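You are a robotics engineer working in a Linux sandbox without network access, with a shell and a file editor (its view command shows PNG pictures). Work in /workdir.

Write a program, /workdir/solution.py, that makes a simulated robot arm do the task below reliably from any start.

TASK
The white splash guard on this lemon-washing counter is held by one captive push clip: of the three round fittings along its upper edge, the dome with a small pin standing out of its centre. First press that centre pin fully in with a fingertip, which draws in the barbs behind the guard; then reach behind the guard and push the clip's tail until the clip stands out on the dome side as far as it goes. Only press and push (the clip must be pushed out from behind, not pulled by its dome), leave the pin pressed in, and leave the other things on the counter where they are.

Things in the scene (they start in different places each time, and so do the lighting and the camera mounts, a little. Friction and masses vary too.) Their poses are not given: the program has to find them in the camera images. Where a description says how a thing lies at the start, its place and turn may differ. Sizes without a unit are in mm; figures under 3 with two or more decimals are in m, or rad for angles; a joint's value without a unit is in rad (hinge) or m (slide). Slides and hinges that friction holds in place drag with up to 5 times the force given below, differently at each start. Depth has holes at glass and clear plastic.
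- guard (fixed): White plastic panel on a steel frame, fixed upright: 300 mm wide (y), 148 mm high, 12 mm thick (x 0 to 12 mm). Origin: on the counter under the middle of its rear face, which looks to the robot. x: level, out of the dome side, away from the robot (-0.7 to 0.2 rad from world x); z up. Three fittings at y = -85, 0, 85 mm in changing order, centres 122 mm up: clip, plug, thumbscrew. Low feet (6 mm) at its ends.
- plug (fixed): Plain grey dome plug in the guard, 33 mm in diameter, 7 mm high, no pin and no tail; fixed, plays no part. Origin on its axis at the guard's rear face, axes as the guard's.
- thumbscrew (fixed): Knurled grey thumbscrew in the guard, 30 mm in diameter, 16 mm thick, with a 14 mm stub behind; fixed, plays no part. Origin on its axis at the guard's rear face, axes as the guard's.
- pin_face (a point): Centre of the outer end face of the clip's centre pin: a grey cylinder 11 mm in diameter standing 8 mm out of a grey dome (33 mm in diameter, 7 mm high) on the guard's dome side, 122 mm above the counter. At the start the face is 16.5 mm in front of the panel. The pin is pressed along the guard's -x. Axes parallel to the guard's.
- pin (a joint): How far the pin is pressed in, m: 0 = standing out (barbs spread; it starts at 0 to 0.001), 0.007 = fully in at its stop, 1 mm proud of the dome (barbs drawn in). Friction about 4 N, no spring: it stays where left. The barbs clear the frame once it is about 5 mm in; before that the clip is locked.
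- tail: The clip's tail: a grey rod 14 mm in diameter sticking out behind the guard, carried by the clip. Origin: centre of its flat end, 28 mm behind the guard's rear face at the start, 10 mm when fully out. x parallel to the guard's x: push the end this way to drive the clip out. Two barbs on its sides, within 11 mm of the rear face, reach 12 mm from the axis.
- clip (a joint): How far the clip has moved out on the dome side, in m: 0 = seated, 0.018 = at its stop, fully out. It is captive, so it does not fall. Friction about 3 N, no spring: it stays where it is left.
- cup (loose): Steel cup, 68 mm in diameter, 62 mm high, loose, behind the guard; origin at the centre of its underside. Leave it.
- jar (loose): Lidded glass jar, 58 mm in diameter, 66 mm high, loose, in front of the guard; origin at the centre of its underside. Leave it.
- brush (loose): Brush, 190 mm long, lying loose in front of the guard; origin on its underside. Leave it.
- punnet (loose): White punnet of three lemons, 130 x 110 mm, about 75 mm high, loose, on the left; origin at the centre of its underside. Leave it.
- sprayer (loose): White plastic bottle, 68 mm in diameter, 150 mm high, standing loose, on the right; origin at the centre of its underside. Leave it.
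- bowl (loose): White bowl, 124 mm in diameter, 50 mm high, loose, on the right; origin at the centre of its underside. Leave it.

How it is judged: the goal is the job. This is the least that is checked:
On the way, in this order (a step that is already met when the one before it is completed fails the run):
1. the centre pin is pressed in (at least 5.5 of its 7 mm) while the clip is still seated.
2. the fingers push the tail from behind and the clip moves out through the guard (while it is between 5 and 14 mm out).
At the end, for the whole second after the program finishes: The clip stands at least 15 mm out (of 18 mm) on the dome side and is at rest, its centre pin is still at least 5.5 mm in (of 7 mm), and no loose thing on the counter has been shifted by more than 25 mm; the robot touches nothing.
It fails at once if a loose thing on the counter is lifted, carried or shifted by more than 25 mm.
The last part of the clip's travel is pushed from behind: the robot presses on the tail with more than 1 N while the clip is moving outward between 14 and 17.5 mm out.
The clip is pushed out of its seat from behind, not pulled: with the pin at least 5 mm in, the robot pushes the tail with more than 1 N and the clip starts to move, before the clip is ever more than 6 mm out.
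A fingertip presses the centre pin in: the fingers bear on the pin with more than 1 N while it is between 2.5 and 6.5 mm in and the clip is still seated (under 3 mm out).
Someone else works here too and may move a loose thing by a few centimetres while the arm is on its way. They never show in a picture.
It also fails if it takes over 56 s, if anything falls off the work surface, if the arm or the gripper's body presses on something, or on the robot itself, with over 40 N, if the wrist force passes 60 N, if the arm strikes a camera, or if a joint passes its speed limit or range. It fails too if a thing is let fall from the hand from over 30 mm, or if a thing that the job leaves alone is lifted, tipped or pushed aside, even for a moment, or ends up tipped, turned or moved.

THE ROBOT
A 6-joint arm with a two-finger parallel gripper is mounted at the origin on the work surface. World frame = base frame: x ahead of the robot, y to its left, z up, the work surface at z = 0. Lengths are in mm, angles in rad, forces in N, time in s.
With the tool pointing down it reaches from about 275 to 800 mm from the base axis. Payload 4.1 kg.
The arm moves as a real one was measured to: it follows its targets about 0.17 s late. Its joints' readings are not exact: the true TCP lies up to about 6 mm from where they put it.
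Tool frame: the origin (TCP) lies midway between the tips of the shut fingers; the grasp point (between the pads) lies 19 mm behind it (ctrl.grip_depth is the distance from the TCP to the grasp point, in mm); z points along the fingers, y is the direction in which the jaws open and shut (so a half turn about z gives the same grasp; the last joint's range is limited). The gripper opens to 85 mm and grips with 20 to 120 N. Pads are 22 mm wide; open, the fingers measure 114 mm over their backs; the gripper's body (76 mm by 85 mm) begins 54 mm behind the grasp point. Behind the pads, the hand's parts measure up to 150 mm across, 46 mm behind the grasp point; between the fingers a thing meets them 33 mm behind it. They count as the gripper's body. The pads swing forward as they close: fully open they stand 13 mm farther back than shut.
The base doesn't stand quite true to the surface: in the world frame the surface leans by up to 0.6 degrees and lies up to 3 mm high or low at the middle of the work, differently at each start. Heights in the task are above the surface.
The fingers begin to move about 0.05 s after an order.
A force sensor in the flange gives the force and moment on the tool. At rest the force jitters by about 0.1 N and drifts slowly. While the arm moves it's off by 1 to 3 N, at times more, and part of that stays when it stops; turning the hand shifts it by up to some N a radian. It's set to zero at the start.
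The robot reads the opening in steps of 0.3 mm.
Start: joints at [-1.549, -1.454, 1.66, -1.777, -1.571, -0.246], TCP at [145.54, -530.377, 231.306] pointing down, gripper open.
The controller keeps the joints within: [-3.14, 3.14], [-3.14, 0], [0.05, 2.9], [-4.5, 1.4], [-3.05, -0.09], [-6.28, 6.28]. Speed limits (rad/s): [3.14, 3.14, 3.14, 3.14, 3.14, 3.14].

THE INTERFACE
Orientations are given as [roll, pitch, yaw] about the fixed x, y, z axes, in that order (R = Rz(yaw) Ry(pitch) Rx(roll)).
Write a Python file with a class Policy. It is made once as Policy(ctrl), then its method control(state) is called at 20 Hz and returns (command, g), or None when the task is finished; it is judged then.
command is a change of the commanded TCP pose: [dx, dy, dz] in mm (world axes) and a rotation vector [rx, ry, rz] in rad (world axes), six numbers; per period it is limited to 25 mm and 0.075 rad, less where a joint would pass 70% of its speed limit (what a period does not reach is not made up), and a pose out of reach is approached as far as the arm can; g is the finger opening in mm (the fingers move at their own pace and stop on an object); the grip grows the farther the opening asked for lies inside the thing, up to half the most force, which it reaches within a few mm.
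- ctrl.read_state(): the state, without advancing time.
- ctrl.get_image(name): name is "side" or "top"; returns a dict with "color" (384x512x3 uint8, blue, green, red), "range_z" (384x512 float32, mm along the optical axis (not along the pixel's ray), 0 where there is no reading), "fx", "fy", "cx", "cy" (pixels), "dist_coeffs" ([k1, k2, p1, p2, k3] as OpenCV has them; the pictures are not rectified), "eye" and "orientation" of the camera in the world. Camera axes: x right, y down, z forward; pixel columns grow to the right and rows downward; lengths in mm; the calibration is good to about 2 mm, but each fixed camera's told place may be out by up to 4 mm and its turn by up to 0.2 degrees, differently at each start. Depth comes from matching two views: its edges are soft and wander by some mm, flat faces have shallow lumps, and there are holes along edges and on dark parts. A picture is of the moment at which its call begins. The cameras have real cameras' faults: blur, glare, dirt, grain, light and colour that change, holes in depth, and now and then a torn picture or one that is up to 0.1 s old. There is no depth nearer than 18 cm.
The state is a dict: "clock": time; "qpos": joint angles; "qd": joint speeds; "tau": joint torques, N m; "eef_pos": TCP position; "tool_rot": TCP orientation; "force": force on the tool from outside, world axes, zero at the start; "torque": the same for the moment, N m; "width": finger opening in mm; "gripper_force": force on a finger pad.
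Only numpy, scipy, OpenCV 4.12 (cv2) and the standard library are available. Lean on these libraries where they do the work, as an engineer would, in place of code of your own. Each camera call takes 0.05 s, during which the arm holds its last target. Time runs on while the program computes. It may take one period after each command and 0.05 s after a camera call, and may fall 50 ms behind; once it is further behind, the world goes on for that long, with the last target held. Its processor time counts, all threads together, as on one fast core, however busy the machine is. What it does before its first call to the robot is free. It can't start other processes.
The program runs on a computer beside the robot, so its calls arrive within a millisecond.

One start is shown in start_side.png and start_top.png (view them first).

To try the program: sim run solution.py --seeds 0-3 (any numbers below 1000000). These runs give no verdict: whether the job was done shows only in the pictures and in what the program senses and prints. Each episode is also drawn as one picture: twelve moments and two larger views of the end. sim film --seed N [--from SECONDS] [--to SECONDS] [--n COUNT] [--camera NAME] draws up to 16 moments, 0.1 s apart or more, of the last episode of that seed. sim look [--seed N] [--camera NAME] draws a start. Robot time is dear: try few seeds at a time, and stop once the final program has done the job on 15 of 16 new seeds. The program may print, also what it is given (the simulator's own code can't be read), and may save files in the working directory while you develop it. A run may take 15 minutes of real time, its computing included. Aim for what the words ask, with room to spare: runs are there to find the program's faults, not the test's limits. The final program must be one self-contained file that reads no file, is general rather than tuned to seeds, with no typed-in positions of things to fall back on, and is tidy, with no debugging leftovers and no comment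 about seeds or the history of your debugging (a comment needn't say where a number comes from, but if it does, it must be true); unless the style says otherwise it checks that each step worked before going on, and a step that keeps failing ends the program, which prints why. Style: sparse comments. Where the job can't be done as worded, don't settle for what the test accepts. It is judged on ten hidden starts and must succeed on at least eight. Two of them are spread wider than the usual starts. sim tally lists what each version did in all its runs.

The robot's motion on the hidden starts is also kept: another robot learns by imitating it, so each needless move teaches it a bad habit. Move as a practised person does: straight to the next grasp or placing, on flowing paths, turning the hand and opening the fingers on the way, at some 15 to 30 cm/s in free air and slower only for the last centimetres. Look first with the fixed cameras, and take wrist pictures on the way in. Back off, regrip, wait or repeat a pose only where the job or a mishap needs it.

View /workdir/start_side.png

View /workdir/start_top.png

```bash
cd /workdir; ls -la; sim --help; python3 -c "import cv2,scipy,numpy;print(cv2.__version__,scipy.__version__,numpy.__version__)"; nproc
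```

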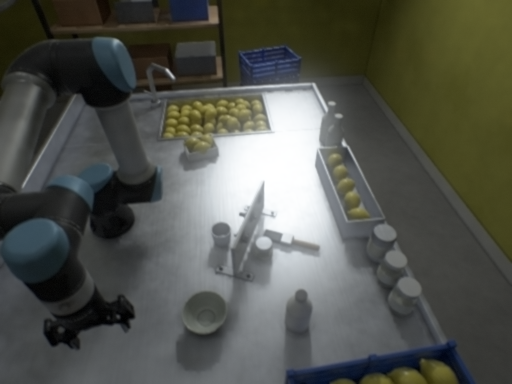

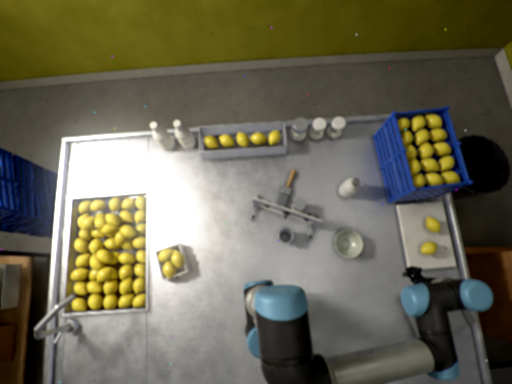

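```text
total 448
drwxr-xr-x  3 agent agent   4096 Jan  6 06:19 .
drwxr-xr-x 23 root  root    4096 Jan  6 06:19 ..
drwxr-xr-x  2 agent agent   4096 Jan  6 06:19 pics
-rw-r--r--  1 agent agent 203772 Jan  1  1970 start_side.png
-rw-r--r--  1 agent agent 238968 Jan  1  1970 start_top.png
usage: sim [-h] {run,look,film,tally} ...

positional arguments:
  {run,look,film,tally}

options:
  -h, --help            show this help message and exit
4.12.0 1.16.1 2.3.5
4
```

```bash
cd /workdir; sim run --help; sim look --help; sim film --help; sim tally --help; ls pics; python3 -c "
import cv2
for n,(x,y) in (('side',(190,160)),('top',(230,150))):
    im=cv2.imread(f'start_{n}.png'); print(im.shape)
    cv2.imwrite(f'/tmp/{n}.png',cv2.resize(im[y:y+130,x:x+130],None,fx=7,fy=7,interpolation=cv2.INTER_CUBIC))
"
```

View /tmp/side.png

View /tmp/top.png

```text
usage: sim run [-h] [--seeds SEEDS] [--film] program

positional arguments:
  program

options:
  -h, --help     show this help message and exit
  --seeds SEEDS
  --film
usage: sim look [-h] [--seed SEED] [--camera CAMERA]

options:
  -h, --help       show this help message and exit
  --seed SEED
  --camera CAMERA
usage: sim film [-h] [--seed SEED] [--from START] [--to STOP] [--n N]
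                [--camera CAMERA]

options:
  -h, --help       show this help message and exit
  --seed SEED
  --from START
  --to STOP
  --n N
  --camera CAMERA
usage: sim tally [-h] [program]

positional arguments:
  program

options:
  -h, --help  show this help message and exit
(384, 512, 3)
(384, 512, 3)
```

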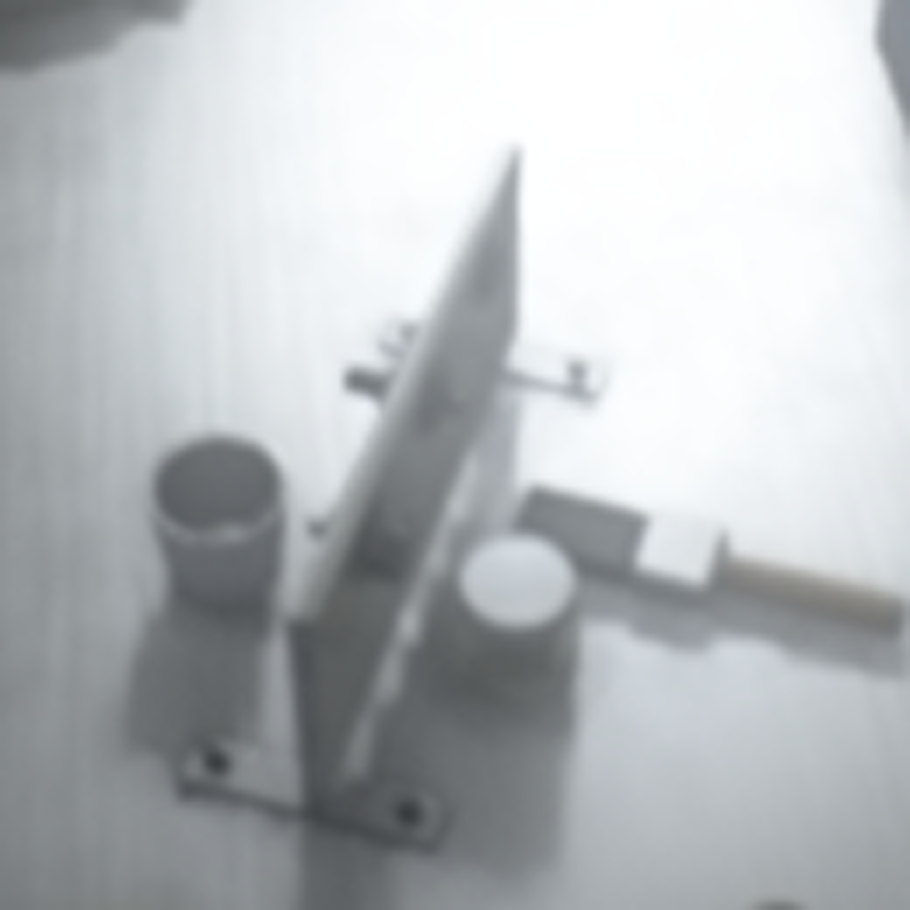

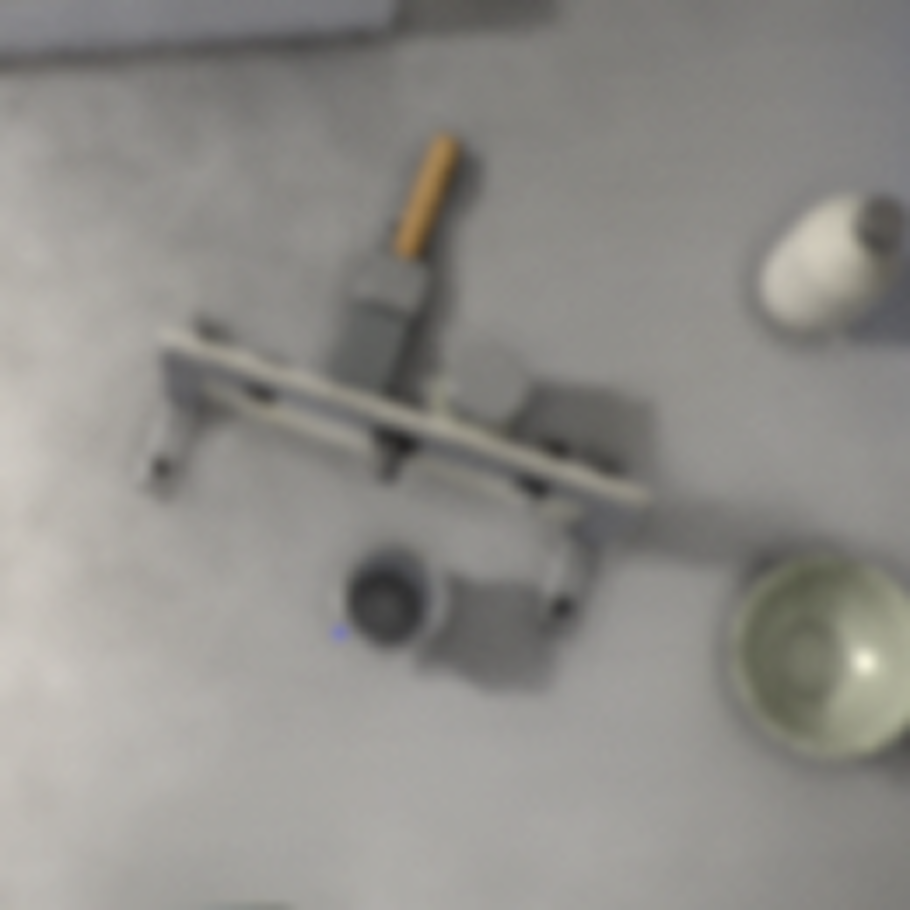

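```bash
cd /workdir; mkdir -p data dev; cat > dev/dump.py <<'E'
import numpy as np, pickle, os, glob
class Policy:
    def __init__(s, ctrl): s.c=ctrl
    def control(s, st):
        fr={'top':[], 'side':[]}
        for i in range(5):
            for n in fr: fr[n].append(s.c.get_image(n))
        import time
        p=f'/workdir/data/d_{time.time_ns()}.pkl'
        pickle.dump((st,fr),open(p,'wb'))
        print(p, {k:np.round(v,3) for k,v in st.items()})
        for n in fr: print(n,{k:np.round(v,4) for k,v in fr[n][0].items() if k not in('color','range_z')})
        return None
E
time sim run dev/dump.py --seeds 0-3; ls data pics
```

```text
seed 0: ran (1.8 s)
  peaks (forces smoothed over 0.04 s; joint_speed as a share of its limit): {'wrist_N': 0.03, 'joint_speed': 0.0}
  printed:
    /workdir/data/d_1799216407927655886.pkl {'clock': np.float64(0.0), 'qpos': array([-1.549, -1.454,  1.66 , -1.777, -1.571, -0.246]), 'qd': array([ 0.001, -0.   , -0.001, -0.   ,  0.   ,  0.   ]), 'tau': array([-6.5000e-02, -2.7864e+01, -2.2663e+01, -2.5370e+00, -3.0000e-03,
            9.0000e-03]), 'eef_pos': array([ 145.537, -530.374,  231.302]), 'tool_rot': array([ 3.142,  0.   , -1.303]), 'force': array([0., 0., 0.]), 'torque': array([-0.   , -0.001,  0.001]), 'gripper_force': np.float64(0.0), 'width': np.float64(85.488)}
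    top {'fx': np.float64(265.8286), 'fy': np.float64(265.8286), 'cx': np.float64(260.5286), 'cy': np.float64(208.4143), 'dist_coeffs': array([-0.0284,  0.    ,  0.    ,  0.    ,  0.    ]), 'eye': array([ 269.5235,  -34.9387, 1212.35  ]), 'orientation': array([-2.9167,  0.0077, -1.5937])}
    side {'fx': np.float64(340.704), 'fy': np.float64(340.704), 'cx': np.float64(255.5), 'cy': np.float64(191.5), 'dist_coeffs': array([-0.05,  0.06,  0.  ,  0.  ,  0.  ]), 'eye': array([ 433.0955, -845.9606,  886.4108]), 'orientation': array([-2.3353, -0.0064, -0.1091])}
seed 1: ran (1.8 s)
  peaks (forces smoothed over 0.04 s; joint_speed as a share of its limit): {'wrist_N': 0.02, 'joint_speed': 0.0}
  printed:
    /workdir/data/d_1799216407388105169.pkl {'clock': np.float64(0.0), 'qpos': array([-1.549, -1.454,  1.66 , -1.777, -1.571, -0.246]), 'qd': array([-0.   ,  0.   , -0.001, -0.   ,  0.001,  0.   ]), 'tau': array([ 2.6700e-01, -2.8122e+01, -2.2616e+01, -2.5240e+00,  3.4000e-02,
            2.0000e-02]), 'eef_pos': array([ 145.537, -530.378,  231.308]), 'tool_rot': array([ 3.142, -0.   , -1.303]), 'force': array([0., 0., 0.]), 'torque': array([0.012, 0.008, 0.004]), 'gripper_force': np.float64(0.0), 'width': np.float64(85.488)}
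    top {'fx': np.float64(265.8286), 'fy': np.float64(265.8286), 'cx': np.float64(260.5286), 'cy': np.float64(208.4143), 'dist_coeffs': array([-0.0284,  0.    ,  0.    ,  0.    ,  0.    ]), 'eye': array([ 264.4988,  -17.697 , 1234.3549]), 'orientation': array([-2.9173,  0.0077, -1.6097])}
    side {'fx': np.float64(340.704), 'fy': np.float64(340.704), 'cx': np.float64(255.5), 'cy': np.float64(191.5), 'dist_coeffs': array([-0.05,  0.06,  0.  ,  0.  ,  0.  ]), 'eye': array([ 439.9328, -825.9824,  903.4692]), 'orientation': array([-2.3536,  0.0279, -0.1329])}
seed 2: ran (1.8 s)
  peaks (forces smoothed over 0.04 s; joint_speed as a share of its limit): {'wrist_N': 0.02, 'joint_speed': 0.0}
  printed:
    /workdir/data/d_1799216406378889476.pkl {'clock': np.float64(0.0), 'qpos': array([-1.549, -1.454,  1.66 , -1.777, -1.571, -0.246]), 'qd': array([-0.   , -0.   ,  0.   ,  0.   ,  0.001, -0.001]), 'tau': array([-1.4200e-01, -2.7860e+01, -2.2672e+01, -2.5390e+00, -4.0000e-03,
           -1.6000e-02]), 'eef_pos': array([ 145.544, -530.376,  231.308]), 'tool_rot': array([ 3.142, -0.   , -1.303]), 'force': array([0., 0., 0.]), 'torque': array([-0.   ,  0.002,  0.001]), 'gripper_force': np.float64(0.0), 'width': np.float64(85.488)}
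    top {'fx': np.float64(265.8286), 'fy': np.float64(265.8286), 'cx': np.float64(260.5286), 'cy': np.float64(208.4143), 'dist_coeffs': array([-0.0284,  0.    ,  0.    ,  0.    ,  0.    ]), 'eye': array([ 261.7852,   -9.0294, 1234.4771]), 'orientation': array([-2.9118,  0.0039, -1.6678])}
    side {'fx': np.float64(340.704), 'fy': np.float64(340.704), 'cx': np.float64(255.5), 'cy': np.float64(191.5), 'dist_coeffs': array([-0.05,  0.06,  0.  ,  0.  ,  0.  ]), 'eye': array([ 426.5566, -830.165 ,  917.5278]), 'orientation': array([-2.3699, -0.0106, -0.1267])}
seed 3: ran (1.8 s)
  peaks (forces smoothed over 0.04 s; joint_speed as a share of its limit): {'wrist_N': 0.02, 'joint_speed': 0.0}
  printed:
    /workdir/data/d_1799216405285680740.pkl {'clock': np.float64(0.0), 'qpos': array([-1.549, -1.454,  1.66 , -1.777, -1.571, -0.246]), 'qd': array([-0.   ,  0.   ,  0.   ,  0.001, -0.   , -0.   ]), 'tau': array([-3.1900e-01, -2.8055e+01, -2.2651e+01, -2.5080e+00, -7.0000e-03,
           -3.0000e-03]), 'eef_pos': array([ 145.537, -530.378,  231.308]), 'tool_rot': array([ 3.142, -0.   , -1.303]), 'force': array([0., 0., 0.]), 'torque': array([-0.009,  0.001,  0.007]), 'gripper_force': np.float64(0.0), 'width': np.float64(85.488)}
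    top {'fx': np.float64(265.8286), 'fy': np.float64(265.8286), 'cx': np.float64(260.5286), 'cy': np.float64(208.4143), 'dist_coeffs': array([-0.0284,  0.    ,  0.    ,  0.    ,  0.    ]), 'eye': array([ 264.9695,  -20.9372, 1231.9437]), 'orientation': array([-2.9335,  0.0095, -1.5478])}
    side {'fx': np.float64(340.704), 'fy': np.float64(340.704), 'cx': np.float64(255.5), 'cy': np.float64(191.5), 'dist_coeffs': array([-0.05,  0.06,  0.  ,  0.  ,  0.  ]), 'eye': array([ 403.7471, -821.6247,  882.3082]), 'orientation': array([-2.3461, -0.0169, -0.12  ])}
4 run
data:
d_1799216405285680740.pkl
d_1799216406378889476.pkl
d_1799216407388105169.pkl
d_1799216407927655886.pkl

pics:

real	0m21.022s
user	0m0.061s
sys	0m0.000s
```

```bash
cd /workdir; mv data/d_1799216407927655886.pkl data/s0.pkl; mv data/d_1799216407388105169.pkl data/s1.pkl; mv data/d_1799216406378889476.pkl data/s2.pkl; mv data/d_1799216405285680740.pkl data/s3.pkl
cat > dev/ren.py <<'E'
import sys,re,os
seed=None
for l in sys.stdin:
    m=re.match(r'seed (\d+)',l)
    if m: seed=m.group(1); print(l.strip())
    m=re.search(r'(/workdir/data/(\w+?)_\d+\.pkl)',l)
    if m: os.rename(m.group(1),f'/workdir/data/{"s" if m.group(2)=="d" else m.group(2)}{seed}.pkl')
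E
sim run dev/dump.py --seeds 4-15 | python3 dev/ren.py; ls data pics
cat > dev/com.py <<'E'
import numpy as np, cv2, pickle
from scipy.spatial.transform import Rotation as Ro
def load(s): return pickle.load(open(f'/workdir/data/s{s}.pkl','rb'))
def K(f): return np.array([[f['fx'],0,f['cx']],[0,f['fy'],f['cy']],[0,0,1.]])
def cloud(f,z=None):
    z=f['range_z'] if z is None else z
    v,u=np.mgrid[:384,:512]
    n=cv2.undistortPoints(np.stack([u,v],-1).reshape(-1,1,2).astype(float),K(f),np.array(f['dist_coeffs'])).reshape(384,512,2)
    p=np.dstack([n,np.ones((384,512))])*z[...,None]
    return p@Ro.from_euler('xyz',f['orientation']).as_matrix().T+f['eye']
def proj(f,P):
    P=np.asarray(P,float); R=Ro.from_euler('xyz',f['orientation']).as_matrix()
    q=((P-f['eye'])@R).reshape(-1,3)
    return cv2.projectPoints(q,np.zeros(3),np.zeros(3),K(f),np.array(f['dist_coeffs']))[0].reshape(P.shape[:-1]+(2,))
E
cat > dev/v1.py <<'E'
import sys; sys.path.insert(0,'dev')
from com import *
rows=[]
for s in map(int,sys.argv[1:]):
    st,fr=load(s); row=[]
    for n in ('top','side'):
        f=fr[n][0]; u,v=proj(f,[480,-100,70]).astype(int)
        col=np.mean([g['color'] for g in fr[n]],0).astype(np.uint8)
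        P=cloud(f); h=cv2.applyColorMap(np.clip((P[...,2]+10)*1.5,0,255).astype(np.uint8),cv2.COLORMAP_TURBO); h[f['range_z']==0]=0
        for im in (col,h): row.append(cv2.resize(im[v-75:v+75,u-75:u+75],None,fx=3,fy=3,interpolation=cv2.INTER_NEAREST))
    rows.append(np.hstack(row))
cv2.imwrite('/tmp/a.png',np.vstack(rows))
E
python3 dev/v1.py 0 1 2 3
```

View /tmp/a.png

```text
seed 4: ran (1.8 s)
seed 5: ran (1.8 s)
seed 6: ran (1.8 s)
seed 7: ran (1.8 s)
seed 8: ran (1.8 s)
seed 9: ran (1.8 s)
seed 10: ran (1.8 s)
seed 11: ran (1.8 s)
seed 12: ran (1.8 s)
seed 13: ran (1.8 s)
seed 14: ran (1.8 s)
seed 15: ran (1.8 s)
data:
s0.pkl
s1.pkl
s10.pkl
s11.pkl
s12.pkl
s13.pkl
s14.pkl
s15.pkl
s2.pkl
s3.pkl
s4.pkl
s5.pkl
s6.pkl
s7.pkl
s8.pkl
s9.pkl

pics:
```

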